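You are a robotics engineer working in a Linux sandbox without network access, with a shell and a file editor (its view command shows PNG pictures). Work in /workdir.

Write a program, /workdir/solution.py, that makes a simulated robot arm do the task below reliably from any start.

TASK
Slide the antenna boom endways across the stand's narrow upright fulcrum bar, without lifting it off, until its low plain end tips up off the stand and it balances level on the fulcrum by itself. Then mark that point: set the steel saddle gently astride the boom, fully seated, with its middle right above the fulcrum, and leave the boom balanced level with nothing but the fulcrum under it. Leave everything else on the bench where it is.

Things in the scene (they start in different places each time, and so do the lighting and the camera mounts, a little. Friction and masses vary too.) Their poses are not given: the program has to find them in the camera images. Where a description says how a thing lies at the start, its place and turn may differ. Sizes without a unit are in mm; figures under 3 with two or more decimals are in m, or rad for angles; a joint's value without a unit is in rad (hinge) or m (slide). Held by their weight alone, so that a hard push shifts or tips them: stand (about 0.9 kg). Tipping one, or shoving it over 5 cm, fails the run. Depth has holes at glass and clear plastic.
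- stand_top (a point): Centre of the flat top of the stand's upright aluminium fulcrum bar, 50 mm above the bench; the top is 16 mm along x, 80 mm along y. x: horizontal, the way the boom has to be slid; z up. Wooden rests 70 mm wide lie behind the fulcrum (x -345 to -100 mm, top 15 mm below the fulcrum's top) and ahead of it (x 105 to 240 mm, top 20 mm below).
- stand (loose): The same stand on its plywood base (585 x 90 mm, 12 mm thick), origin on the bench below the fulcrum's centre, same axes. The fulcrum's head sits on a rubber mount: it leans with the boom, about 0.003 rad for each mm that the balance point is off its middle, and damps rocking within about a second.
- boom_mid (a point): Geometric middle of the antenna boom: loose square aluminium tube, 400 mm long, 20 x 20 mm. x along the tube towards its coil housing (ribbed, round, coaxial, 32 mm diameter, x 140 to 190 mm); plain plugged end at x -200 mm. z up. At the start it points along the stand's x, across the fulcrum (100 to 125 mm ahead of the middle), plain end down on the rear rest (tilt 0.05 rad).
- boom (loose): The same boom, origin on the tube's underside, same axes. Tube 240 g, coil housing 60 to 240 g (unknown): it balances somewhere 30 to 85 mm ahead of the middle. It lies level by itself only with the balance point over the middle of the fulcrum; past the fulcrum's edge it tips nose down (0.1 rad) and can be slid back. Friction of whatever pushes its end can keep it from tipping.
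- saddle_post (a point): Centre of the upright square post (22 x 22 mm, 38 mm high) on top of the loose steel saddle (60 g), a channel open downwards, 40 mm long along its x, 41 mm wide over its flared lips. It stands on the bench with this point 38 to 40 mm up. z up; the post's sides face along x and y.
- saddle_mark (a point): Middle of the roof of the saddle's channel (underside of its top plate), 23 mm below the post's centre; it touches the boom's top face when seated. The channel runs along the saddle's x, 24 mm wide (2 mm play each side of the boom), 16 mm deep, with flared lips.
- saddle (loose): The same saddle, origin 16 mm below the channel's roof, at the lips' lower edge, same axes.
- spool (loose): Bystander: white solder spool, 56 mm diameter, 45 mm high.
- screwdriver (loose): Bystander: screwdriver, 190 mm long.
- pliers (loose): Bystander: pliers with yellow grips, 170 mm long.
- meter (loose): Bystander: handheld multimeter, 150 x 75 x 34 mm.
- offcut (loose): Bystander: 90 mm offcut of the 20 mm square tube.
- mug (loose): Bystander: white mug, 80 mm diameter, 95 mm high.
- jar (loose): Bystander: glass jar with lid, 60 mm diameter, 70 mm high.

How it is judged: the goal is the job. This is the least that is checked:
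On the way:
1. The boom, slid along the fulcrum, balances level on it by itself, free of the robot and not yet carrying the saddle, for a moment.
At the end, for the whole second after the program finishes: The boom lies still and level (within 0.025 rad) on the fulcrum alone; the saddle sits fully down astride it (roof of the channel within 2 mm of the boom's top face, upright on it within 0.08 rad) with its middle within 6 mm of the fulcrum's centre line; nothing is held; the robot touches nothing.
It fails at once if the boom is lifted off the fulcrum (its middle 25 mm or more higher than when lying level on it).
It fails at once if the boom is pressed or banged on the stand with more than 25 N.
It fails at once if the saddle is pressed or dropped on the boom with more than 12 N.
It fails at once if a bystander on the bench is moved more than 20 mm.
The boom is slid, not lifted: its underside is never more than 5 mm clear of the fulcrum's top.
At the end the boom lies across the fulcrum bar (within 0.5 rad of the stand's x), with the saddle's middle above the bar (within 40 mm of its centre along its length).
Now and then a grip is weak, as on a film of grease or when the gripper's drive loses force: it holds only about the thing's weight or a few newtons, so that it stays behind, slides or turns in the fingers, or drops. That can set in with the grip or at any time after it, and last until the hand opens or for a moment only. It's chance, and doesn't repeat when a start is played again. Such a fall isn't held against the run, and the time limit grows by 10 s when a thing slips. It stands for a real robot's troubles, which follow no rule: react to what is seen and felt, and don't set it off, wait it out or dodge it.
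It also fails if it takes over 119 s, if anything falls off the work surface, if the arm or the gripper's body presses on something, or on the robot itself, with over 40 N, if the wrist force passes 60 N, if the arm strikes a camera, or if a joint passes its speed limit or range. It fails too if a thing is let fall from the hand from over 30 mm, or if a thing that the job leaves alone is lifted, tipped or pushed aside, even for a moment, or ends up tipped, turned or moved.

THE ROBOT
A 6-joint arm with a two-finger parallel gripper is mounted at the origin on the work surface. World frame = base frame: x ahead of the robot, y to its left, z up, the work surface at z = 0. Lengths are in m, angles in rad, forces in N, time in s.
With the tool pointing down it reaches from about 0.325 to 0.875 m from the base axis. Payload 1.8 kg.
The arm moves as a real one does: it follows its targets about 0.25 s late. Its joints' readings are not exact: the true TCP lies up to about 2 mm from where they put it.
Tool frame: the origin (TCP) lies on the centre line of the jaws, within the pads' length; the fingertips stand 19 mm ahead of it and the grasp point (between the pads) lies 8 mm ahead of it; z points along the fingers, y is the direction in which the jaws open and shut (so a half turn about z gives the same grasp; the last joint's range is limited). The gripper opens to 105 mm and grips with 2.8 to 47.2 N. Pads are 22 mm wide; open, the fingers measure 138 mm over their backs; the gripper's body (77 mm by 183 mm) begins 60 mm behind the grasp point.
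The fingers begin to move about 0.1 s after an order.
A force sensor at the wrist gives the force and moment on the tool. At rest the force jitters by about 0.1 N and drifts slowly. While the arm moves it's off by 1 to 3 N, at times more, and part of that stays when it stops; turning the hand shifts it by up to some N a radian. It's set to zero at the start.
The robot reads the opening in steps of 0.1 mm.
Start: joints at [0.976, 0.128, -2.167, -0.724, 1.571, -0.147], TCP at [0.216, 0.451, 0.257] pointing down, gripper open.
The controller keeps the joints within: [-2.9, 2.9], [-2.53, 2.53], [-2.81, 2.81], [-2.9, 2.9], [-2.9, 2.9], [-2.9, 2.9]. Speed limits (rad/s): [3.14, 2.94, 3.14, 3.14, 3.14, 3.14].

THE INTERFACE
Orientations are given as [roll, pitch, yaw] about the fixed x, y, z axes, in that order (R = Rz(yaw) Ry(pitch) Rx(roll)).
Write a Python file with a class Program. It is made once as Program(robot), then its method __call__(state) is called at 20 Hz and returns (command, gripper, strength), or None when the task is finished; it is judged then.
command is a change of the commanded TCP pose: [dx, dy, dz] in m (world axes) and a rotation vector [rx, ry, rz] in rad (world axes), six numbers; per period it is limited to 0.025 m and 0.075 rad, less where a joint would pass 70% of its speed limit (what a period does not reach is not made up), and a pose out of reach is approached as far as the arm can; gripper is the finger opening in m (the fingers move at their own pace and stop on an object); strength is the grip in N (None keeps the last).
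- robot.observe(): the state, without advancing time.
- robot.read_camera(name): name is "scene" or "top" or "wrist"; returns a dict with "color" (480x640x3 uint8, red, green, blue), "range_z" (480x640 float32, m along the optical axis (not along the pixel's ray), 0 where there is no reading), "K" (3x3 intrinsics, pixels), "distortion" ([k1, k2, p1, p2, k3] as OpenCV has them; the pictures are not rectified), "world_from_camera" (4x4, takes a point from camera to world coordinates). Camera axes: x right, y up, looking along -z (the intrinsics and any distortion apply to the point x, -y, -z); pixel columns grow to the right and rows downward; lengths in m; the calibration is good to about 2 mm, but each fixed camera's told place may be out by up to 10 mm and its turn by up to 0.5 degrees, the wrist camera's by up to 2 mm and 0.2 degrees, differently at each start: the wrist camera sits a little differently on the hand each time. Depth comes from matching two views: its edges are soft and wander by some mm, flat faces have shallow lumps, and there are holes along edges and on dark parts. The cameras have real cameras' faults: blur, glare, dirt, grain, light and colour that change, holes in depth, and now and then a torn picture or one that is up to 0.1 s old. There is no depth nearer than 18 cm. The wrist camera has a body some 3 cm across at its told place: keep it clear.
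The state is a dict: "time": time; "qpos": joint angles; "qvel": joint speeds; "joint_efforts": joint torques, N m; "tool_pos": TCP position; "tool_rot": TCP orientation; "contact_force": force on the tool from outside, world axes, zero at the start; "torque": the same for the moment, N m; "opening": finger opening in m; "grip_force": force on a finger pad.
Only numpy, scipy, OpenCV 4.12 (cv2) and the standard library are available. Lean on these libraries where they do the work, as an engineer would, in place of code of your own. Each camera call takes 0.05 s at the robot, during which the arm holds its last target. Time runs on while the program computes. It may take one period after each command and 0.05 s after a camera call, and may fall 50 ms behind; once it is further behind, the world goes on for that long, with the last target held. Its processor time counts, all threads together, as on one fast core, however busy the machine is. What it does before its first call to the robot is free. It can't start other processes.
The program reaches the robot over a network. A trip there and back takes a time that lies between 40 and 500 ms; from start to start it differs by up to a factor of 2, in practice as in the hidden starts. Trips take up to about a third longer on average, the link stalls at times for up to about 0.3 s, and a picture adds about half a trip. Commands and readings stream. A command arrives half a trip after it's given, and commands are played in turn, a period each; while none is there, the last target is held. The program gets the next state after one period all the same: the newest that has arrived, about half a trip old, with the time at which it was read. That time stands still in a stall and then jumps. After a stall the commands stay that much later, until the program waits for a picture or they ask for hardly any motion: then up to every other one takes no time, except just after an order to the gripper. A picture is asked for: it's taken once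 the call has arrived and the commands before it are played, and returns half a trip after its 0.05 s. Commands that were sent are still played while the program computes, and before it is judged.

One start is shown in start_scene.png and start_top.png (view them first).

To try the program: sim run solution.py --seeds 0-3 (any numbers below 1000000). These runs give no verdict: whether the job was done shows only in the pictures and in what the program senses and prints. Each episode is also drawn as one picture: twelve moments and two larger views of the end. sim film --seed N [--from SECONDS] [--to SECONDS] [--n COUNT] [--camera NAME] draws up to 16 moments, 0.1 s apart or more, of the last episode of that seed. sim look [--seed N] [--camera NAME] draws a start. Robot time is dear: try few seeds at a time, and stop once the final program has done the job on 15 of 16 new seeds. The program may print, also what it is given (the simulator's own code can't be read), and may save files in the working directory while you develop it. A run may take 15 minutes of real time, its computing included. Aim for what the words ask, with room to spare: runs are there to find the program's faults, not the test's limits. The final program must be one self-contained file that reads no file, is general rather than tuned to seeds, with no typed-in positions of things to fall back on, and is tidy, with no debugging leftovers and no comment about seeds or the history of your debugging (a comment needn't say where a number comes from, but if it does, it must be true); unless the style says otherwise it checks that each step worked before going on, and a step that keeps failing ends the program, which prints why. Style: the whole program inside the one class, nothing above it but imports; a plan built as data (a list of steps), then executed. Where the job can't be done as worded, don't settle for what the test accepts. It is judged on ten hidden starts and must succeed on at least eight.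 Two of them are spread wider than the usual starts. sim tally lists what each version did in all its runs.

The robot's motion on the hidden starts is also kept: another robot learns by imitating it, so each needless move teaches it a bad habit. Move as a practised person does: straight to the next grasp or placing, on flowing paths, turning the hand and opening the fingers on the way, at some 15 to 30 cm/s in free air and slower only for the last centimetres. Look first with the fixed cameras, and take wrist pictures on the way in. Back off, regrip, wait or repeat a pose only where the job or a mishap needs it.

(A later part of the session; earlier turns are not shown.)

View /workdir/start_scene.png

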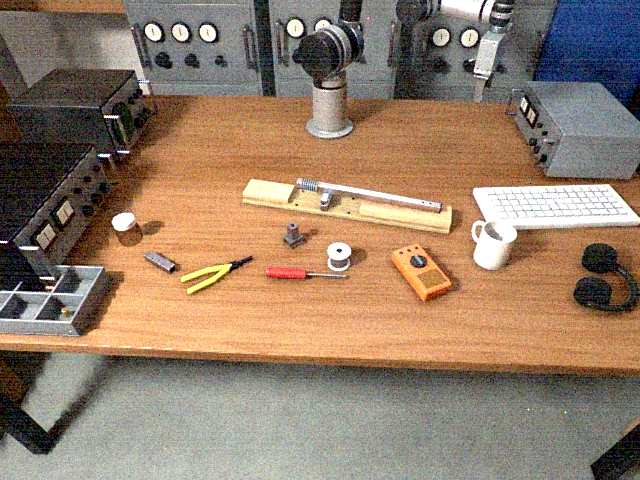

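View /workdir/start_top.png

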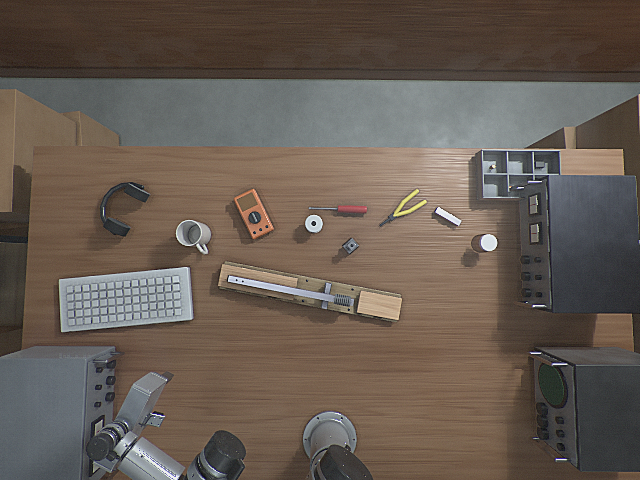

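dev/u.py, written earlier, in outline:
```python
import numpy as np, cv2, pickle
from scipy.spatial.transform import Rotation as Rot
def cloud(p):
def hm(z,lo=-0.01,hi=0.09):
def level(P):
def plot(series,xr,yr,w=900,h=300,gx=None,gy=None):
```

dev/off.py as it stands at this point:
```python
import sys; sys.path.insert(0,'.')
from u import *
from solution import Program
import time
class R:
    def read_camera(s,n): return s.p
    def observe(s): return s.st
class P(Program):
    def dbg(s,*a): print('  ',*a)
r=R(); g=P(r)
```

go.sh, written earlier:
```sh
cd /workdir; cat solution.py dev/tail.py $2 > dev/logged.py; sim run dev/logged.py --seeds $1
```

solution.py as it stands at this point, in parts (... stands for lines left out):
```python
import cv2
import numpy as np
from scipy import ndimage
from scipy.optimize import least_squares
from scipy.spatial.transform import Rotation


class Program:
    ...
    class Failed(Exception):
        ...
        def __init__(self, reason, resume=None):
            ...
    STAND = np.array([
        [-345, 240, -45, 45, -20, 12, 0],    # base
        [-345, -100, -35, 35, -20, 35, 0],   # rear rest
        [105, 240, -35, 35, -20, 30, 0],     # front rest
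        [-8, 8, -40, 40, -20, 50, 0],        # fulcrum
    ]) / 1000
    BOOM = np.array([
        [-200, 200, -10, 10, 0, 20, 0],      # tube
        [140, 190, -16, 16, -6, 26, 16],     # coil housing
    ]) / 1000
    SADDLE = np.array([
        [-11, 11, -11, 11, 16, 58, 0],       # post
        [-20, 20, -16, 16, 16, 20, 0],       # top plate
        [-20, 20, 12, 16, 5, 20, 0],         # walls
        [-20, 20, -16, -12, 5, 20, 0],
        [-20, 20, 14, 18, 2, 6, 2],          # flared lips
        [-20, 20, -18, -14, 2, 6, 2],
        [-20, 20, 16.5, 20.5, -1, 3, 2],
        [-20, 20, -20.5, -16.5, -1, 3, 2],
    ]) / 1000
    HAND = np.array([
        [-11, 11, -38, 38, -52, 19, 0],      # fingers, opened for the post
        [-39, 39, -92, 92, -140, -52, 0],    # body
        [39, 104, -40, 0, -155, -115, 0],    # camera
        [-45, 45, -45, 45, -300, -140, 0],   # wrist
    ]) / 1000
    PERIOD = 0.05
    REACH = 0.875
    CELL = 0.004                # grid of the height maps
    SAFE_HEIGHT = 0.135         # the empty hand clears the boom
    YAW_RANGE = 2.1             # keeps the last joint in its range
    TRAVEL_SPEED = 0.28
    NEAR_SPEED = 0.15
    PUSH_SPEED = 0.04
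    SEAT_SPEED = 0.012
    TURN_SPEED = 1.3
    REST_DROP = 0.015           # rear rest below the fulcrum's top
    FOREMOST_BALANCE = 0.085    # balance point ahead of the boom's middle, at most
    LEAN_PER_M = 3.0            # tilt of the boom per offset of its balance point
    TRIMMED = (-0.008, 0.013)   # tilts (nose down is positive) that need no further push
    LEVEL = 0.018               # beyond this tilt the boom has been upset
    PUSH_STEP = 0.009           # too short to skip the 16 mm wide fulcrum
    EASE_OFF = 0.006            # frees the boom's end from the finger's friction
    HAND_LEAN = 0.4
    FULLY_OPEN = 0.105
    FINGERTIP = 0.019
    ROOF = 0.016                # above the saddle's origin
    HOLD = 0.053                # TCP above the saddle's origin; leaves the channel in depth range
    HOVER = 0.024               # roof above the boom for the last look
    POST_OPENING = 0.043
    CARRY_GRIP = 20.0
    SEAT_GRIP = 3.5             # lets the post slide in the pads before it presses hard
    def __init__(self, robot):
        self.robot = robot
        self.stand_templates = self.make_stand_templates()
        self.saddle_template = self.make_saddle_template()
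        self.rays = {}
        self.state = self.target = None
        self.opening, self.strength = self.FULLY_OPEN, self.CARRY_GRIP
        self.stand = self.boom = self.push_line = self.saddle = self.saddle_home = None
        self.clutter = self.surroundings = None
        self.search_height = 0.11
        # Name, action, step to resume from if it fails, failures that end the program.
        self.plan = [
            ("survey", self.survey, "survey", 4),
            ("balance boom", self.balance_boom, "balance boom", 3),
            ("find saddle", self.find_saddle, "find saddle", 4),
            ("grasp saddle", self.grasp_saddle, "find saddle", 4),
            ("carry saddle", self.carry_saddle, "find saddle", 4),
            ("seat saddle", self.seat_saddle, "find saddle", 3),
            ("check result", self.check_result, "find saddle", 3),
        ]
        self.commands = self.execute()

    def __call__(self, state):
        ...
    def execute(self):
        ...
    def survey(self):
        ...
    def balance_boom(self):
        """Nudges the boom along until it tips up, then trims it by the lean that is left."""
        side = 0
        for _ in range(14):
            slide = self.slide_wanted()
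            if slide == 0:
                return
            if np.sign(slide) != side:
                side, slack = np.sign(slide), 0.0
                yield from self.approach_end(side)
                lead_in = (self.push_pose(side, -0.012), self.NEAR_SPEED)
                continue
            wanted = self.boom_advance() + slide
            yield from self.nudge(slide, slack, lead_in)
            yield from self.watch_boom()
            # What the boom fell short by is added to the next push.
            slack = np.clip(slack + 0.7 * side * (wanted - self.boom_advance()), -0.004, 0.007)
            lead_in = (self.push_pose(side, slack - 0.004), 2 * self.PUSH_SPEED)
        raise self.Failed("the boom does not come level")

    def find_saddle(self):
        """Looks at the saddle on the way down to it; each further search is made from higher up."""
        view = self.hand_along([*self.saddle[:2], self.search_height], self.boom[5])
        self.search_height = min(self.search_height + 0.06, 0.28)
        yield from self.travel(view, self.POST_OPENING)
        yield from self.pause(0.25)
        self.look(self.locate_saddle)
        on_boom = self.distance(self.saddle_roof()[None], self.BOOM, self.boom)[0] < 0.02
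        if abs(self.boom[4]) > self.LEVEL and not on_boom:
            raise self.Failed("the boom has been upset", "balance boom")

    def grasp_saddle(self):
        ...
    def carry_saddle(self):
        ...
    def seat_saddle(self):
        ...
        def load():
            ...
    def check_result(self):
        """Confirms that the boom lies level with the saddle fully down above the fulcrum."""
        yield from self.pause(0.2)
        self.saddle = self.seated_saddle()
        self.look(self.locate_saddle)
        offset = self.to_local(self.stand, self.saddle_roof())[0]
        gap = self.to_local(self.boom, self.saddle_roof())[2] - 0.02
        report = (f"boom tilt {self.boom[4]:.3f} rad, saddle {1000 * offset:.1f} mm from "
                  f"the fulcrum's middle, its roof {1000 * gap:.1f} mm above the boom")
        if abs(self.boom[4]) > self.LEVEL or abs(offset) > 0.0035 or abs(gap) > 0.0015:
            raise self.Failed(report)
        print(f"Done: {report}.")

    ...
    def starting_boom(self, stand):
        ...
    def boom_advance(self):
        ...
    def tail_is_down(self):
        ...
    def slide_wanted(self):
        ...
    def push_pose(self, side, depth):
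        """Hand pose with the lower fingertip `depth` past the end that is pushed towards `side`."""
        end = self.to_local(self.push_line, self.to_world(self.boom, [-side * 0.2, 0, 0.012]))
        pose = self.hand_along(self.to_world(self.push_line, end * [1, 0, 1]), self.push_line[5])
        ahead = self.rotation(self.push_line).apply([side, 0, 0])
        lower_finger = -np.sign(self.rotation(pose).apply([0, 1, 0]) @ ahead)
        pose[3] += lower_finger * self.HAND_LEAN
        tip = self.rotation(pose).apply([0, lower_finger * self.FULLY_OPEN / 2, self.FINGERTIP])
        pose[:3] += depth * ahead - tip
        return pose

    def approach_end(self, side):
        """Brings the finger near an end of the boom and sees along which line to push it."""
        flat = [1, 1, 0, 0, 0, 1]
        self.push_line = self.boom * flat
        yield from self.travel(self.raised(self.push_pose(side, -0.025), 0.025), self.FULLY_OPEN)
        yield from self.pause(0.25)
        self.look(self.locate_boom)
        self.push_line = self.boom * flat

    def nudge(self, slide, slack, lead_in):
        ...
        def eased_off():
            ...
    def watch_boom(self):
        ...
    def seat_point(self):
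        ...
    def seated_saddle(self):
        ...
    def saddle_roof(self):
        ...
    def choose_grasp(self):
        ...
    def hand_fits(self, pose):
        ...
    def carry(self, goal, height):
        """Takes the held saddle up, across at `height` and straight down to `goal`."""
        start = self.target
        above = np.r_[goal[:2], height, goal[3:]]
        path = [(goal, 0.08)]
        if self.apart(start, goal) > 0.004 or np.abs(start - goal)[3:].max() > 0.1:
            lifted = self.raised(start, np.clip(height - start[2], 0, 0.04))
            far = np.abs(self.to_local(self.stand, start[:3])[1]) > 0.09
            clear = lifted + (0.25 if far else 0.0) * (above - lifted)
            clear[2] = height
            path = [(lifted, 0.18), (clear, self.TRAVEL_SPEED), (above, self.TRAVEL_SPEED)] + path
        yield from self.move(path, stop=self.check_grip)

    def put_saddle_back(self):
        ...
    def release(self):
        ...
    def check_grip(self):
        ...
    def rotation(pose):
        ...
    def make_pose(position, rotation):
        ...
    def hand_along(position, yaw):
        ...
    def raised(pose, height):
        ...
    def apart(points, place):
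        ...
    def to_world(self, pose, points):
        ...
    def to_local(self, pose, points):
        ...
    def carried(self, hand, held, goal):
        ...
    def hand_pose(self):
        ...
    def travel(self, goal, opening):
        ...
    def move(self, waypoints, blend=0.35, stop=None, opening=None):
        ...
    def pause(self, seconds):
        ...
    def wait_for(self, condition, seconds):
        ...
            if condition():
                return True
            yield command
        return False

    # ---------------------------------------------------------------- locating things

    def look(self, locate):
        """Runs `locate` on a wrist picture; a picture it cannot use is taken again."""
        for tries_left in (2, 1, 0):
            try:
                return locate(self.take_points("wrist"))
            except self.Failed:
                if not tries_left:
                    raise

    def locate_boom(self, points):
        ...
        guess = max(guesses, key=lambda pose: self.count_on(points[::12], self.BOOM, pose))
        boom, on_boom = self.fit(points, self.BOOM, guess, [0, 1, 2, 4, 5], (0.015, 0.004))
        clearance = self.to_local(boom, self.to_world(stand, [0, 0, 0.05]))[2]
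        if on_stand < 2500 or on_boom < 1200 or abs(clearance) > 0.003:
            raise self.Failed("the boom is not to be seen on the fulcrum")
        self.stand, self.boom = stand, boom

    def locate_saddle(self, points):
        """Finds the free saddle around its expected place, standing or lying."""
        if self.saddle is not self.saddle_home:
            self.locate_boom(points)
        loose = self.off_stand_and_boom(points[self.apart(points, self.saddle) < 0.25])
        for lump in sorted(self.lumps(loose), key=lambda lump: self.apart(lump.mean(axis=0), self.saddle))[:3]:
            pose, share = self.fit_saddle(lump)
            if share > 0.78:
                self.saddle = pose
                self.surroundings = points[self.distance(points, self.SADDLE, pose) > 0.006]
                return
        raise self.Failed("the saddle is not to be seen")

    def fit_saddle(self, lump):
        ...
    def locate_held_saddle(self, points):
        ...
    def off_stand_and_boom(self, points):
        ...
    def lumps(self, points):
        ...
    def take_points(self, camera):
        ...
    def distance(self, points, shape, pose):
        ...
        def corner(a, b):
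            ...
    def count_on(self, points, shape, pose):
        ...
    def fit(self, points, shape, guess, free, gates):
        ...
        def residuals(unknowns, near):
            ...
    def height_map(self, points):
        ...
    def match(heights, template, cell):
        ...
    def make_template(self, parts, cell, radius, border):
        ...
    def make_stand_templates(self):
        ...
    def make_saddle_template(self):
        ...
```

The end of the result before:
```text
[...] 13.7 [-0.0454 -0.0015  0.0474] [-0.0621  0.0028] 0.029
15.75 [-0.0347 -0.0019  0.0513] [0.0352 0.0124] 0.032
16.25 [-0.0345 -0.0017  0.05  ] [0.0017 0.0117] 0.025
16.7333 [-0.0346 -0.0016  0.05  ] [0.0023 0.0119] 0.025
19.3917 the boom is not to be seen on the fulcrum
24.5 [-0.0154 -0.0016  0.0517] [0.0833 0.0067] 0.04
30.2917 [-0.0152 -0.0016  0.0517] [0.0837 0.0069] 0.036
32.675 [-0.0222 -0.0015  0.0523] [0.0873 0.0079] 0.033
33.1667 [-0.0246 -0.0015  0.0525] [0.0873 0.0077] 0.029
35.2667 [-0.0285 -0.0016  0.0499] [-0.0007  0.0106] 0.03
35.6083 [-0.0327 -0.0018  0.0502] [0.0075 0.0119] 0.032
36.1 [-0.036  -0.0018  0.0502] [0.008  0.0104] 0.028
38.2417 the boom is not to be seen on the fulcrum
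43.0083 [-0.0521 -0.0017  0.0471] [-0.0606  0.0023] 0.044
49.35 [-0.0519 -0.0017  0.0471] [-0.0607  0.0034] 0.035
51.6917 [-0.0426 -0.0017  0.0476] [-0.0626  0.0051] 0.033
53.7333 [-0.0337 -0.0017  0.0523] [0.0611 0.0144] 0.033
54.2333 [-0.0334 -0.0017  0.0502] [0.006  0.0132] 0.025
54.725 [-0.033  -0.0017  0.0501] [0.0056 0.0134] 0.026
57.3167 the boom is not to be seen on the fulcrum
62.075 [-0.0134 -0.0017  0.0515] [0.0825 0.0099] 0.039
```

```bash
cd /workdir; python3 - <<'E'
s=open('solution.py').read()
def rep(a,b):
    global s
    assert s.count(a)==1,(s.count(a),a)
    s=s.replace(a,b)
rep("import cv2\n","from contextlib import suppress\n\nimport cv2\n")
rep('''        if self.saddle is not self.saddle_home:
            self.locate_boom(points)
''','')
rep('''        yield from self.pause(0.25)
        self.look(self.locate_saddle)
''','''        yield from self.pause(0.25)
        self.look(self.recheck_boom, self.locate_saddle)
''')
rep('''        self.saddle = self.seated_saddle()
        self.look(self.locate_saddle)
''','''        self.saddle = self.seated_saddle()
        self.look(self.locate_boom, self.locate_saddle)
''')
rep('''    def look(self, locate):
        """Runs `locate` on a wrist picture; a picture it cannot use is taken again."""
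''','''    def look(self, *locators):
        """Runs the locators on a wrist picture; a picture they cannot use is taken again."""
''')
rep('''                return locate(self.take_points("wrist"))
''','''                points = self.take_points("wrist")
                for locate in locators:
                    locate(points)
                return
''')
rep('''    def locate_saddle(self''','''    def recheck_boom(self, points):
        """Notices a knocked boom, if the hand is high enough to have it in view."""
        if self.target[2] > self.SAFE_HEIGHT:
            with suppress(self.Failed):
                self.locate_boom(points)

    def locate_saddle(self''')
open('solution.py','w').write(s)
E
bash dev/go.sh 4-5
```

```text
seed 4: ran (24.67 s, 0.48 s of it while the program computed)
  peaks (forces smoothed over 0.04 s; joint_speed as a share of its limit): {'wrist_N': 4.15, 'joint_speed': 0.45}
  printed:
    2.72 boom [-0.111  -0.0007] [-0.0491 -0.0066]
    2.72  push 0.029 0.0
    5.70 boom [-0.0824 -0.0008] [-0.0533 -0.0118]
    5.70  push 0.009 0.0003
    7.82 boom [-0.0749  0.0001] [-0.0553 -0.022 ]
    7.82  push 0.009 0.0013
    9.93 boom [-0.0649  0.0004] [-0.0572 -0.0254]
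    9.93  push 0.009 0.0007
    12.05 boom [-0.0561  0.0009] [-0.001  -0.0327]
    12.57 boom [-0.0564  0.0008] [-0.0004 -0.0335]
    14.54 saddle [0.6068 0.0133 0.0014 0.     0.     0.0471] 0.9634 1310
    19.76 boom [-0.0562  0.0008] [-0.0006 -0.0326]
    19.76 held [0.0002 0.0005 0.0549] 0.0
    23.13 boom [-0.0558  0.0007] [-0.0001 -0.0319]
    23.13 saddle [ 0.4666 -0.0244  0.054   0.      0.      1.387 ] 0.9706 1767
    Done: boom tilt -0.000 rad, saddle 0.6 mm from the fulcrum's middle, its roof 0.1 mm above the boom.
    log 7
seed 5: ran (19.97 s, 0.42 s of it while the program computed)
  peaks (forces smoothed over 0.04 s; joint_speed as a share of its limit): {'wrist_N': 2.8, 'joint_speed': 0.45}
  printed:
    2.40 boom [-0.119  -0.0006] [-0.0474 -0.0092]
    2.40  push 0.037 0.0
    5.47 boom [-0.0829 -0.0009] [-0.0235 -0.0109]
    5.92 boom [-0.0834 -0.0007] [-0.0219 -0.0098]
    5.92  push 0.007 0.001
    7.92 boom [-0.0764 -0.0006] [ 0.0051 -0.0172]
    8.37 boom [-0.077  -0.0005] [ 0.0047 -0.0169]
    10.37 saddle [0.6028 0.0543 0.0013 0.     0.     0.2451] 0.9627 1153
    15.29 boom [-0.0769 -0.0007] [ 0.0049 -0.0184]
    15.29 held [0.0024 0.0009 0.0549] 0.0
    18.44 boom [-0.0775 -0.0006] [ 0.0051 -0.0171]
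    18.44 saddle [0.4315 0.0107 0.0538 0.     0.     1.4671] 0.9695 1509
    Done: boom tilt 0.005 rad, saddle -0.2 mm from the fulcrum's middle, its roof 0.1 mm above the boom.
    log 6
seed 4 drawn, picture: /workdir/pics/film_13_4.png
seed 5 drawn, picture: /workdir/pics/film_13_5.png
2 run
```

```bash
cd /workdir; cat > dev/a8.py <<'E'
from u import *
import sys
d=pickle.load(open(f'data/r_{sys.argv[1]}.pkl','rb')); S=d['st']
t=np.array([s[0]['time'] for s in S]); tip=[0,-.0525,.019]
pos=np.array([s[0]['tool_pos']+Rot.from_euler('xyz',s[0]['tool_rot']).apply(tip) for s in S]); cmd=np.array([s[2][:3]+Rot.from_euler('xyz',s[2][3:]).apply(tip) for s in S])
i=np.searchsorted(t,4.5); R=Rot.from_euler('z',-S[i][2][5]); o=cmd[i].copy(); pos=R.apply(pos-o)*1000; cmd=R.apply(cmd-o)*1000
F=R.apply([s[0]['contact_force'] for s in S])
T=(2.5,13); a=[plot([(t,pos[:,k]),(t,cmd[:,k])],T,r,1500,260,1,g) for k,r,g in((0,(-8,8),2),(1,(-35,35),10),(2,(-8,8),2))]
P=np.array([s[0]['tool_pos'] for s in S]); C=np.array([s[2][:3] for s in S]); o=C[-1]-[0,0,.06]; P=R.apply(P-o)*1000; C=R.apply(C-o)*1000
T=(t[-1]-5,t[-1]); a+=[plot([(t,P[:,0]),(t,C[:,0]),(t,P[:,1]),(t,C[:,1]),(t,P[:,2]),(t,C[:,2])],T,(-6,26),1500,400,.5,2),plot([(t,F[:,k]) for k in range(3)],T,(-6,6),1500,200,.5,2)]
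cv2.imwrite('m.png',np.vstack(a))
E
python3 dev/a8.py 7
```

View /workdir/m.png

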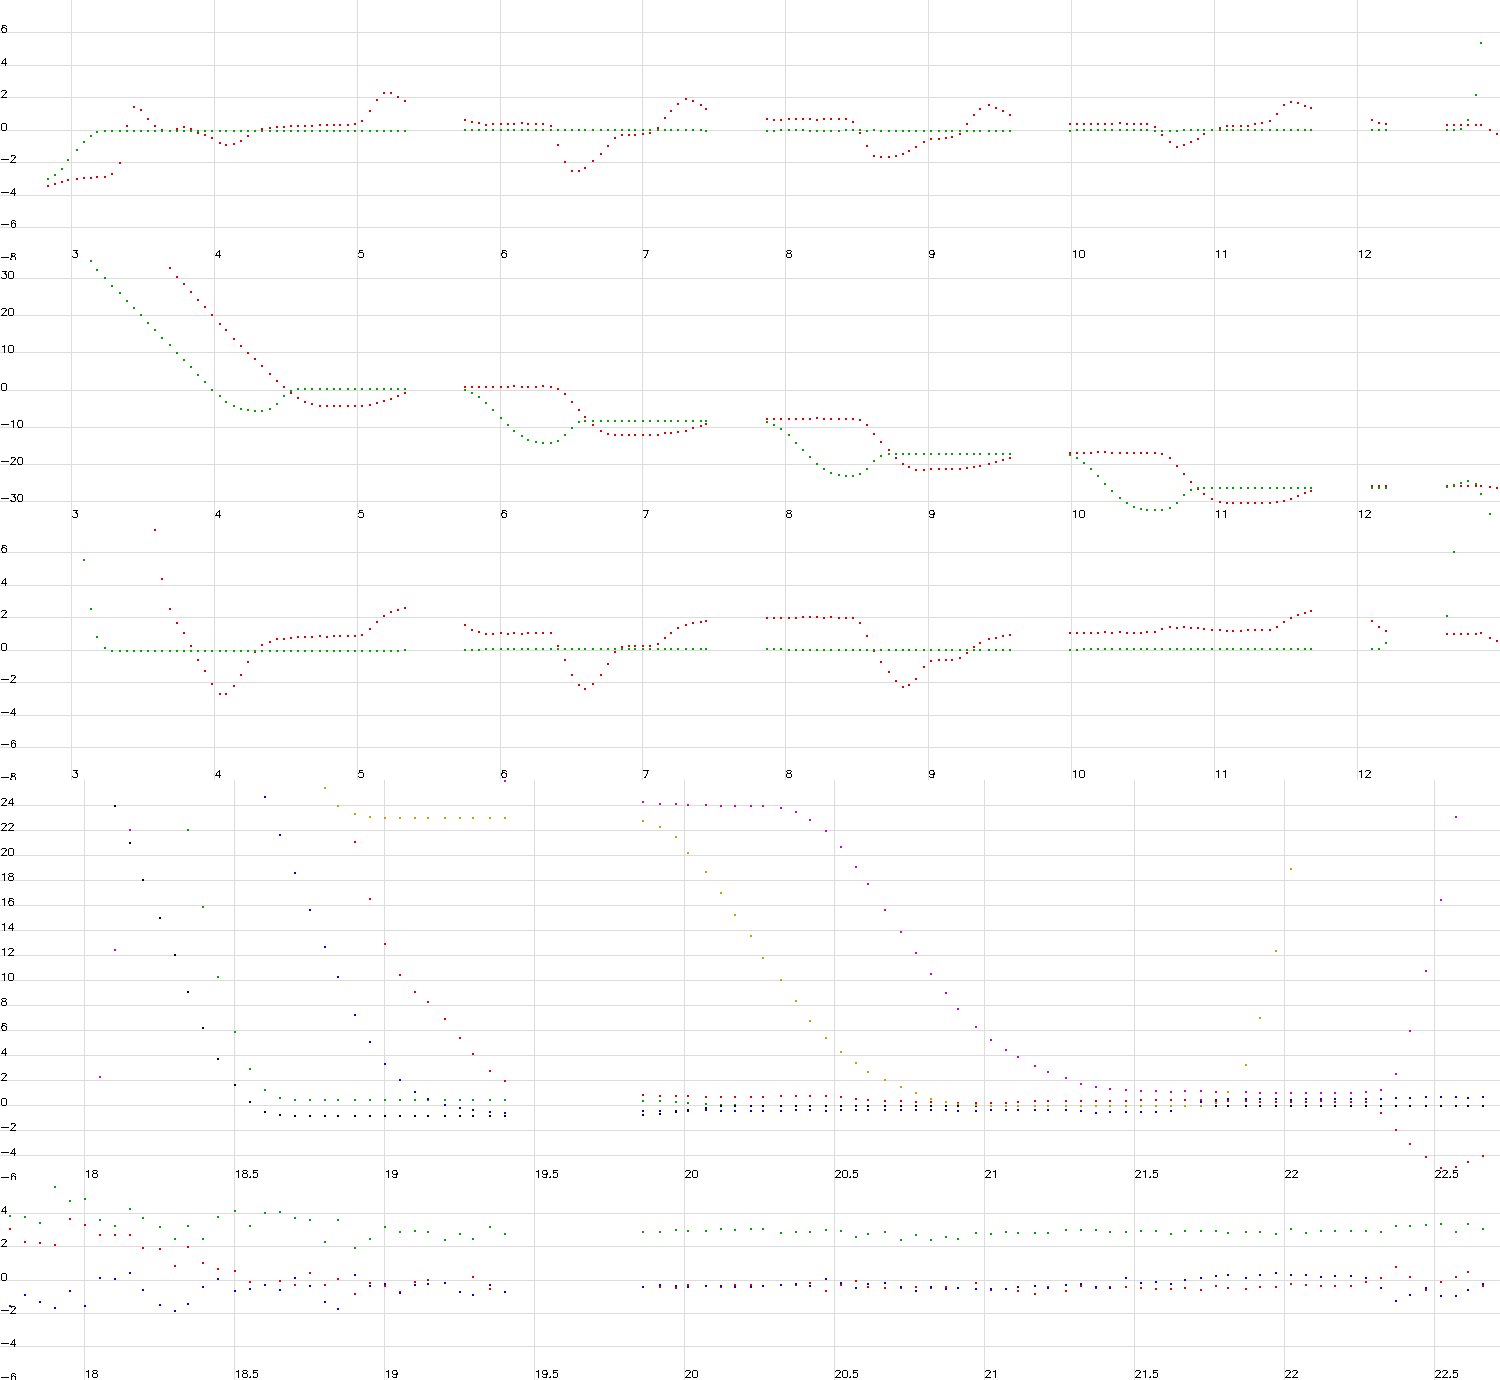

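```bash
cd /workdir; python3 - <<'E'
s=open('solution.py').read()
def rep(a,b):
    global s
    assert s.count(a)==1,(s.count(a),a)
    s=s.replace(a,b)
rep(" self.push_line = self.saddle ="," self.saddle =")
rep("""                yield from self.approach_end(side)
""","""                yield from self.travel(self.raised(self.push_pose(side, -0.025), 0.025), self.FULLY_OPEN)
                yield from self.pause(0.25)
                self.look(self.locate_boom)
""")
a=s.index("    def approach_end"); b=s.index("    def nudge"); s=s[:a]+s[b:]
rep('''        end = self.to_local(self.push_line, self.to_world(self.boom, [-side * 0.2, 0, 0.012]))
        pose = self.hand_along(self.to_world(self.push_line, end * [1, 0, 1]), self.push_line[5])
        ahead = self.rotation(self.push_line).apply([side, 0, 0])
''','''        heading = self.boom[5]
        pose = self.hand_along(self.to_world(self.boom, [-side * 0.2, 0, 0.013]), heading)
        if depth > 0:
            # Steers the pushed end back into line with the stand.
            heading += np.clip(8 * (self.boom[5] - self.stand[5]), -0.25, 0.25)
        ahead = side * np.array([np.cos(heading), np.sin(heading), 0])
''')
rep("path = [(goal, 0.08)]","path = [(goal, 0.07)]")
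open('solution.py','w').write(s)
E
bash dev/go.sh 6-13
```

```text
seed 6: ran (28.82 s, 0.54 s of it while the program computed)
  peaks (forces smoothed over 0.04 s; joint_speed as a share of its limit): {'wrist_N': 3.51, 'joint_speed': 0.29}
  printed:
    2.73 boom [-0.1047  0.0017] [-0.0492 -0.0021]
    2.73  push 0.0227 0.0
    5.53 boom [-0.0827  0.0014] [-0.0537 -0.0049]
    5.53  push 0.009 0.0005
    7.62 boom [-0.0747  0.0017] [-0.0555 -0.01  ]
    7.62  push 0.009 0.0012
    9.72 boom [-0.066  0.002] [-0.0571 -0.0149]
    9.72  push 0.009 0.0014
    11.81 boom [-0.0572  0.0019] [-0.0592 -0.0185]
    11.81  push 0.009 0.0015
    13.90 boom [-0.0483  0.0019] [-0.0175 -0.0199]
    14.40 boom [-0.0479  0.0019] [-0.0161 -0.0193]
    14.40  push 0.0054 0.0013
    16.44 boom [-0.0421  0.0019] [ 0.0004 -0.0177]
    16.93 boom [-0.0426  0.0018] [ 0.0002 -0.0186]
    19.61 saddle [ 0.6296 -0.2154  0.0014  0.      0.      1.0962] 0.9645 1464
    23.99 boom [-0.0427  0.0019] [ 0.0006 -0.0204]
    23.99 held [-0.0009  0.0006  0.0551] 0.0
    27.23 boom [-0.0426  0.0016] [ 0.0012 -0.0195]
    27.23 saddle [ 0.5272 -0.008   0.0541  0.      0.      1.4869] 0.9672 1827
    Done: boom tilt 0.001 rad, saddle 0.5 mm from the fulcrum's middle, its roof 0.2 mm above the boom.
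    log 11
seed 7: ran (23.01 s, 0.43 s of it while the program computed)
  peaks (forces smoothed over 0.04 s; joint_speed as a share of its limit): {'wrist_N': 5.66, 'joint_speed': 0.21}
  printed:
    2.82 boom [-0.1145  0.0037] [-0.0478  0.0095]
    2.82  push 0.0325 0.0
    6.02 boom [-0.0852  0.0039] [-0.0529  0.0029]
    6.02  push 0.009 0.0023
    8.30 boom [-0.0782  0.0047] [-0.0542 -0.0065]
    8.30  push 0.009 0.0036
    10.54 boom [-0.0693  0.0047] [ 0.0024 -0.0043]
    11.12 boom [-0.069   0.0045] [ 0.003  -0.0043]
    13.77 saddle [ 0.5946 -0.1421  0.0012  0.      0.      1.3141] 0.9647 1587
    17.96 boom [-0.0683  0.0044] [ 0.0027 -0.0049]
    17.96 held [-0.0006 -0.0011  0.0552] 0.0
    21.45 boom [-0.0687  0.0043] [ 0.0026 -0.0042]
    21.45 saddle [ 0.5008 -0.0108  0.0538  0.      0.      1.4366] 0.9727 1759
    Done: boom tilt 0.003 rad, saddle 0.3 mm from the fulcrum's middle, its roof 0.1 mm above the boom.
    log 10
seed 8: ran (21.66 s, 0.47 s of it while the program computed)
  peaks (forces smoothed over 0.04 s; joint_speed as a share of its limit): {'wrist_N': 3.19, 'joint_speed': 0.41}
  printed:
    2.25 boom [-0.1057 -0.0003] [-0.049  -0.0003]
    2.25  push 0.0237 0.0
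    4.97 boom [-0.085  -0.0001] [-0.0529 -0.0044]
    4.97  push 0.009 0.0021
    6.97 boom [-0.0778  0.    ] [-0.0538 -0.0056]
    6.97  push 0.009 0.0034
    8.98 boom [-0.0695 -0.0001] [-0.0013 -0.0075]
    9.43 boom [-0.0695 -0.    ] [-0.0018 -0.0073]
    12.04 saddle [ 0.6354 -0.0547  0.0012  0.      0.      0.5585] 0.9561 1298
    16.94 boom [-0.0686 -0.0001] [-0.0019 -0.0087]
    16.94 held [ 0.0011 -0.0007  0.0549] 0.0
    20.14 boom [-0.069  -0.0003] [-0.0019 -0.0095]
    20.14 saddle [0.4644 0.06   0.0539 0.     0.     1.6596] 0.9686 1816
    Done: boom tilt -0.002 rad, saddle -0.7 mm from the fulcrum's middle, its roof 0.2 mm above the boom.
    log 9
seed 9: ran (18.08 s, 0.42 s of it while the program computed)
  peaks (forces smoothed over 0.04 s; joint_speed as a share of its limit): {'wrist_N': 3.21, 'joint_speed': 0.42}
  printed:
    2.45 boom [-0.1096  0.0035] [-0.0488  0.0093]
    2.45  push 0.0276 0.0
    5.36 boom [-0.0802  0.0038] [-0.0017  0.0124]
    5.84 boom [-0.0806  0.0037] [-0.0024  0.0131]
    8.23 saddle [ 0.6312 -0.0393  0.0016  0.      0.     -0.2162] 0.9591 1565
    13.31 boom [-0.08    0.0036] [-0.0015  0.0119]
    13.31 held [0.001  0.0006 0.0546] 0.0
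    16.55 boom [-0.0798  0.0036] [-0.0005  0.0124]
    16.55 saddle [ 0.4512 -0.0229  0.0546  0.      0.      1.6904] 0.955 1824
    Done: boom tilt -0.000 rad, saddle 2.2 mm from the fulcrum's middle, its roof 0.4 mm above the boom.
    log 8
seed 10: ran (27.42 s, 0.46 s of it while the program computed)
  peaks (forces smoothed over 0.04 s; joint_speed as a share of its limit): {'wrist_N': 4.59, 'joint_speed': 0.41}
  printed:
    2.99 boom [-0.1123 -0.0023] [-0.0483  0.008 ]
    2.99  push 0.0303 0.0
    5.96 boom [-0.0828 -0.0019] [-0.0533  0.006 ]
    5.96  push 0.009 0.0005
    8.03 boom [-0.076 -0.002] [-0.0547  0.0081]
    8.03  push 0.009 0.0021
    10.10 boom [-0.0672 -0.0021] [-0.0565  0.01  ]
    10.10  push 0.009 0.0022
    12.17 boom [-0.0579 -0.0023] [-0.009   0.0151]
    12.68 boom [-0.0578 -0.0024] [-0.0087  0.0154]
    12.68  push 0.0029 0.0019
    14.82 boom [-0.0551 -0.0026] [-0.0006  0.0243]
    15.32 boom [-0.055  -0.0027] [-0.0004  0.0236]
    17.20 saddle [ 0.57   -0.1136  0.0014  0.      0.     -0.3301] 0.9655 1420
    22.52 boom [-0.0547 -0.003 ] [-0.0005  0.0224]
    22.52 held [-0.0007 -0.0013  0.0548] 0.0
    25.88 boom [-0.0545 -0.0029] [-0.      0.0237]
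    25.88 saddle [ 0.4473 -0.1704  0.0541  0.      0.      1.4388] 0.9742 1822
    Done: boom tilt -0.000 rad, saddle 0.1 mm from the fulcrum's middle, its roof 0.2 mm above the boom.
    log 13
seed 11: ran (21.65 s, 0.39 s of it while the program computed)
  peaks (forces smoothed over 0.04 s; joint_speed as a share of its limit): {'wrist_N': 3.08, 'joint_speed': 0.45}
  printed:
    2.53 boom [-0.1183  0.0037] [-0.0474 -0.0079]
    2.53  push 0.0363 0.0
    5.53 boom [-0.0821  0.0031] [-0.0176 -0.0063]
    6.00 boom [-0.0822  0.0033] [-0.0178 -0.0057]
    6.00  push 0.0059 0.0001
    7.93 boom [-0.0766  0.0034] [ 0.0092 -0.0075]
    8.42 boom [-0.0767  0.0034] [ 0.0072 -0.0074]
    8.89 boom [-0.0767  0.0033] [ 0.0074 -0.008 ]
    11.72 saddle [ 0.6517 -0.1693  0.0015  0.      0.      2.5324] 0.9609 1407
    16.88 boom [-0.0767  0.0034] [ 0.0075 -0.0083]
    16.88 held [0.0018 0.0002 0.0546] 0.0
    20.11 boom [-0.0762  0.0032] [ 0.0078 -0.0087]
    20.11 saddle [0.4447 0.0373 0.0542 0.     0.     1.3657] 0.9639 1773
    Done: boom tilt 0.008 rad, saddle -0.3 mm from the fulcrum's middle, its roof 0.2 mm above the boom.
    log 12
seed 12: ran (23.75 s, 0.39 s of it while the program computed)
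  peaks (forces smoothed over 0.04 s; joint_speed as a share of its limit): {'wrist_N': 4.68, 'joint_speed': 0.25}
  printed:
    2.68 boom [-0.1144 -0.0015] [-0.0479 -0.0065]
    2.68  push 0.0324 0.0
    5.74 boom [-0.0843 -0.0024] [-0.0533 -0.0064]
    5.74  push 0.009 0.0016
    7.84 boom [-0.0759 -0.0024] [-0.0549 -0.0067]
    7.84  push 0.009 0.002
    9.94 boom [-0.0668 -0.0026] [-0.0563 -0.0046]
    9.94  push 0.009 0.002
    12.03 boom [-0.0587 -0.003 ] [ 0.0023 -0.0048]
    12.57 boom [-0.0585 -0.0028] [ 0.0009 -0.0038]
    14.57 saddle [ 0.5821 -0.0206  0.0013  0.      0.      1.1208] 0.9676 1514
    18.78 boom [-0.0585 -0.0029] [ 0.0018 -0.0039]
    18.78 held [-0.0003 -0.0005  0.0549] 0.0
    22.19 boom [-0.059  -0.0029] [ 0.0021 -0.0049]
    22.19 saddle [ 0.4145 -0.0879  0.0539  0.      0.      1.4276] 0.9647 1702
    Done: boom tilt 0.002 rad, saddle 2.2 mm from the fulcrum's middle, its roof 0.1 mm above the boom.
    log 15
seed 13: ran (16.88 s, 0.46 s of it while the program computed)
  peaks (forces smoothed over 0.04 s; joint_speed as a share of its limit): {'wrist_N': 4.28, 'joint_speed': 0.42}
  printed:
    2.52 boom [-0.1193  0.0039] [-0.047  -0.0096]
    2.52  push 0.0373 0.0
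    5.61 boom [-0.0829  0.0034] [-0.0059 -0.0048]
    6.08 boom [-0.0829  0.0033] [-0.0059 -0.0054]
    8.00 saddle [0.5612 0.0344 0.0015 0.     0.     0.8556] 0.9504 1390
    12.21 boom [-0.0828  0.0032] [-0.0061 -0.0078]
    12.21 held [-0.0005  0.0007  0.055 ] 0.0
    15.38 boom [-0.0824  0.0033] [-0.006  -0.0075]
    15.38 saddle [ 0.4493 -0.0126  0.054   0.      0.      1.4893] 0.9594 1774
    Done: boom tilt -0.006 rad, saddle 1.5 mm from the fulcrum's middle, its roof 0.3 mm above the boom.
    log 14
seed 6 drawn, picture: /workdir/pics/film_21_6.png
seed 7 drawn, picture: /workdir/pics/film_21_7.png
seed 8 drawn, picture: /workdir/pics/film_21_8.png
seed 9 drawn, picture: /workdir/pics/film_21_9.png
seed 10 drawn, picture: /workdir/pics/film_21_10.png
seed 11 drawn, picture: /workdir/pics/film_21_11.png
seed 12 drawn, picture: /workdir/pics/film_21_12.png
seed 13 drawn, picture: /workdir/pics/film_21_13.png
8 run
```

```bash
cd /workdir; cat > dev/a9.py <<'E'
from off import *
rows=[]
for k in range(6,16):
    d=pickle.load(open(f'data/r_{k}.pkl','rb')); pics=d['pics']; S=d['st']
    def pts(i): r.p,r.st=pics[i][1:]; return g.take_points('wrist')
    r.p,r.st=pics[0][1:]; g.survey(); s0=g.saddle.copy()
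    H=g.height_map(g.take_points('top')); m,mask,o=g.saddle_template
    c=np.sqrt((cv2.matchTemplate(H**2,mask,cv2.TM_CCORR)-2*cv2.matchTemplate(H,m,cv2.TM_CCORR)+np.sum(m**2))/mask.sum()); i,j=np.unravel_index(c.argmin(),c.shape); b=c.min(); c[i-8:i+9,j-8:j+9]=1
    print(k,'top saddle',b.round(4),'next',c.min().round(4),(np.unravel_index(c.argmin(),c.shape)+o+[0,-H.shape[1]/2])*.004)
    for i in range(1,len(pics)-3):
        P=pts(i); g.locate_boom(P)
        if i in (1,len(pics)-4):
            L=g.off_stand_and_boom(P[g.apart(P,s0)<0.04]); print('   ',i,len(L),g.fit_saddle(L) if len(L)>100 else '')
    g.locate_saddle(pts(-3)); print('    true',g.saddle)
    P=pts(-2); h=g.hand_pose(); g.saddle=np.r_[g.to_world(h,[0,0,g.HOLD]),0,0,g.boom[5]]; g.locate_held_saddle(P)
    L=g.to_local(g.saddle,g.off_stand_and_boom(P[(g.apart(P,h)<0.05)&(P[:,2]>0.054)]))*1000
    Fu=g.to_local(g.stand,P)*1000; Fu=Fu[(abs(Fu[:,0])<20)&(abs(Fu[:,2]-50)<1.5)]
    rel=[s for s in S if s[0]['opening']<0.023][-1]
    print('    held x',g.to_local(g.stand,g.saddle[:3])[0].round(4),'span',np.percentile(L[:,0],[2,98]),'ful',np.percentile(Fu[:,0],[3,97]),'hand',g.to_local(g.stand,h[:3])[0].round(4),'at release',g.to_local(g.stand,rel[0]['tool_pos'])[0].round(4),'cmd',g.to_local(g.stand,rel[2][:3])[0].round(4))
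    P=pts(-1); g.locate_boom(P); g.locate_saddle(P); L=g.to_local(g.saddle,g.off_stand_and_boom(P[(g.apart(P,h)<0.04)&(P[:,2]>0.054)]))*1000
    Fu=g.to_local(g.stand,P)*1000; Fu=Fu[(abs(Fu[:,0])<20)&(abs(Fu[:,2]-50)<1.5)]
    print('    final x',g.to_local(g.stand,g.saddle[:3])[0].round(4),'span',np.percentile(L[:,0],[2,98]),'ful',np.percentile(Fu[:,0],[3,97]))
    t=np.array([s[0]['time'] for s in S]);F=np.array([s[0]['contact_force'] for s in S])
    if k in(10,13,15): rows.append(plot([(t,F[:,i]) for i in range(3)]+[(t,[s[0]['tool_pos'][2]*50 for s in S])],(0,26),(-7,9),1700,400,1,2))
cv2.imwrite('m.png',np.vstack(rows))
E
OMP_NUM_THREADS=1 python3 dev/a9.py
```

View /workdir/m.png

```text
6 top saddle 0.0044 next 0.0134 [ 0.664 -0.384]
    1 2172 (array([0.6019, 0.0534, 0.0013, 0.    , 0.    , 0.2822]), np.float64(0.932780847145488))
    5 2928 (array([0.6035, 0.0537, 0.0014, 0.    , 0.    , 0.2724]), np.float64(0.9385245901639344))
    true [0.6028 0.0543 0.0013 0.     0.     0.2451]
    held x -0.0006 span [-17.2199  18.676 ] ful [-7.1222  6.3876] hand -0.0016 at release -0.0012 cmd -0.0007
    final x 0.0015 span [-16.9071  19.152 ] ful [-5.5858  5.8647]
7 top saddle 0.0067 next 0.0125 [ 0.804 -0.108]
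    1 2187 (array([0.6064, 0.0135, 0.0015, 0.    , 0.    , 0.0409]), np.float64(0.9304983996342021))
    6 3236 (array([0.606 , 0.0134, 0.0014, 0.    , 0.    , 0.0388]), np.float64(0.9678615574783683))
    true [0.6068 0.0133 0.0014 0.     0.     0.0471]
    held x 0.0004 span [-17.1132  18.3517] ful [-6.7187  5.901 ] hand -0.0002 at release -0.0006 cmd -0.0006
    final x 0.0006 span [-18.8915  18.4678] ful [-6.2727  6.141 ]
8 top saddle 0.0063 next 0.0126 [ 0.792 -0.5  ]
    1 2338 (array([ 0.633 , -0.0401,  0.0016,  0.    ,  0.    , -0.2138]), np.float64(0.9289991445680068))
    3 3384 (array([ 0.6332, -0.0398,  0.0014,  0.    ,  0.    ,  2.9126]), np.float64(0.9397163120567376))
    true [ 0.6312 -0.0393  0.0016  0.      0.     -0.2162]
    held x 0.0009 span [-17.2672  19.3376] ful [-7.4649  6.1753] hand 0.0003 at release 0.0001 cmd -0.0007
    final x 0.0022 span [-18.6957  19.4606] ful [-7.3921  5.5383]
9 top saddle 0.0056 next 0.0135 [ 0.656 -0.436]
    1 1479 (array([ 0.6343, -0.0517,  0.001 ,  0.0376, -0.0119,  0.5725]), np.float64(0.8600405679513184))
    5 1829 (array([ 0.6277, -0.0621,  0.0265, -0.4677,  2.2225,  0.3936]), np.float64(0.6221979223619464))
    true [ 0.6354 -0.0547  0.0012  0.      0.      0.5585]
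    held x -0.0022 span [-17.2816  19.1402] ful [-6.9529  6.3435] hand -0.0015 at release 0.0 cmd 0.0005
    final x 0.0003 span [-18.533   18.4906] ful [-5.3441  6.3377]
10 top saddle 0.0066 next 0.0126 [ 0.708 -0.4  ]
    1 1286 (array([ 0.5953, -0.1394,  0.0012,  0.    ,  0.    ,  1.2748]), np.float64(0.8771384136858476))
    5 1559 (array([ 0.5954, -0.1393,  0.0012,  0.    ,  0.    ,  1.2902]), np.float64(0.8967286722257858))
    true [ 0.5946 -0.1421  0.0012  0.      0.      1.3141]
    held x -0.0029 span [-15.9174  19.367 ] ful [-6.2514  6.3601] hand -0.0017 at release 0.0008 cmd 0.0013
    final x 0.0019 span [-17.0637  19.1295] ful [-7.1082  5.2403]
11 top saddle 0.007 next 0.0129 [ 0.66 -0.36]
    1 808 (array([ 0.6302, -0.2132,  0.0009,  0.003 , -0.0016,  1.1059]), np.float64(0.9121287128712872))
    9 1371 (array([ 0.6299, -0.2133,  0.0013,  0.    ,  0.    ,  1.0611]), np.float64(0.9277899343544858))
    true [ 0.6296 -0.2154  0.0014  0.      0.      1.0962]
    held x -0.0007 span [-17.1459  19.2881] ful [-6.6426  5.9255] hand -0.0013 at release -0.0013 cmd -0.0006
    final x 0.0005 span [-18.9293  18.7676] ful [-6.1386  6.2228]
12 top saddle 0.0066 next 0.0123 [0.052 0.544]
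    1 592 (array([ 0.6524, -0.1692,  0.0008, -0.032 ,  0.0074,  2.5333]), np.float64(0.9003378378378378))
    6 840 (array([ 0.6436, -0.1579, -0.0034, -0.2363, -0.5013,  2.8904]), np.float64(0.7702380952380953))
    true [ 0.6517 -0.1693  0.0015  0.      0.      2.5324]
    held x -0.0001 span [-17.786   19.1084] ful [-6.9444  5.7035] hand -0.0004 at release -0.0003 cmd 0.0002
    final x -0.0003 span [-19.6897  17.7095] ful [-6.4572  5.7837]
13 top saddle 0.0053 next 0.0136 [ 0.788 -0.512]
    1 2192 (array([ 0.5707, -0.1135,  0.0015,  0.    ,  0.    ,  2.8238]), np.float64(0.9516423357664233))
    8 2852 (array([ 0.5704, -0.1134,  0.0014,  0.    ,  0.    , -0.3287]), np.float64(0.9754558204768583))
    true [ 0.57   -0.1136  0.0014  0.      0.     -0.3301]
    held x -0.0019 span [-17.2067  19.1079] ful [-6.75    6.1567] hand -0.0006 at release 0.001 cmd 0.0013
    final x 0.0 span [-18.9502  17.7888] ful [-6.7536  6.3707]
14 top saddle 0.0054 next 0.0131 [ 0.784 -0.096]
    1 2132 (array([0.5613, 0.0354, 0.0012, 0.    , 0.    , 0.8512]), np.float64(0.9704502814258912))
    3 3018 (array([0.5615, 0.0352, 0.0014, 0.    , 0.    , 0.8772]), np.float64(0.979456593770709))
    true [0.5612 0.0344 0.0015 0.     0.     0.8556]
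    held x -0.0007 span [-17.137   19.1006] ful [-6.2842  6.1082] hand -0.0015 at release -0.0015 cmd -0.0011
    final x 0.0015 span [-17.4237  19.0098] ful [-6.2806  5.8579]
15 top saddle 0.0066 next 0.0127 [ 0.616 -0.216]
    1 2584 (array([ 0.5816, -0.0187,  0.0014,  0.    ,  0.    ,  1.14  ]), np.float64(0.9760061919504643))
    6 3676 (array([ 0.5821, -0.0192,  0.0015,  0.    ,  0.    ,  1.1259]), np.float64(0.9863982589771491))
    true [ 0.5821 -0.0206  0.0013  0.      0.      1.1208]
    held x -0.0026 span [-16.4401  19.0299] ful [-7.126  5.796] hand -0.0022 at release 0.0 cmd 0.0005
    final x 0.0022 span [-17.0639  18.6942] ful [-5.812   5.8209]
```

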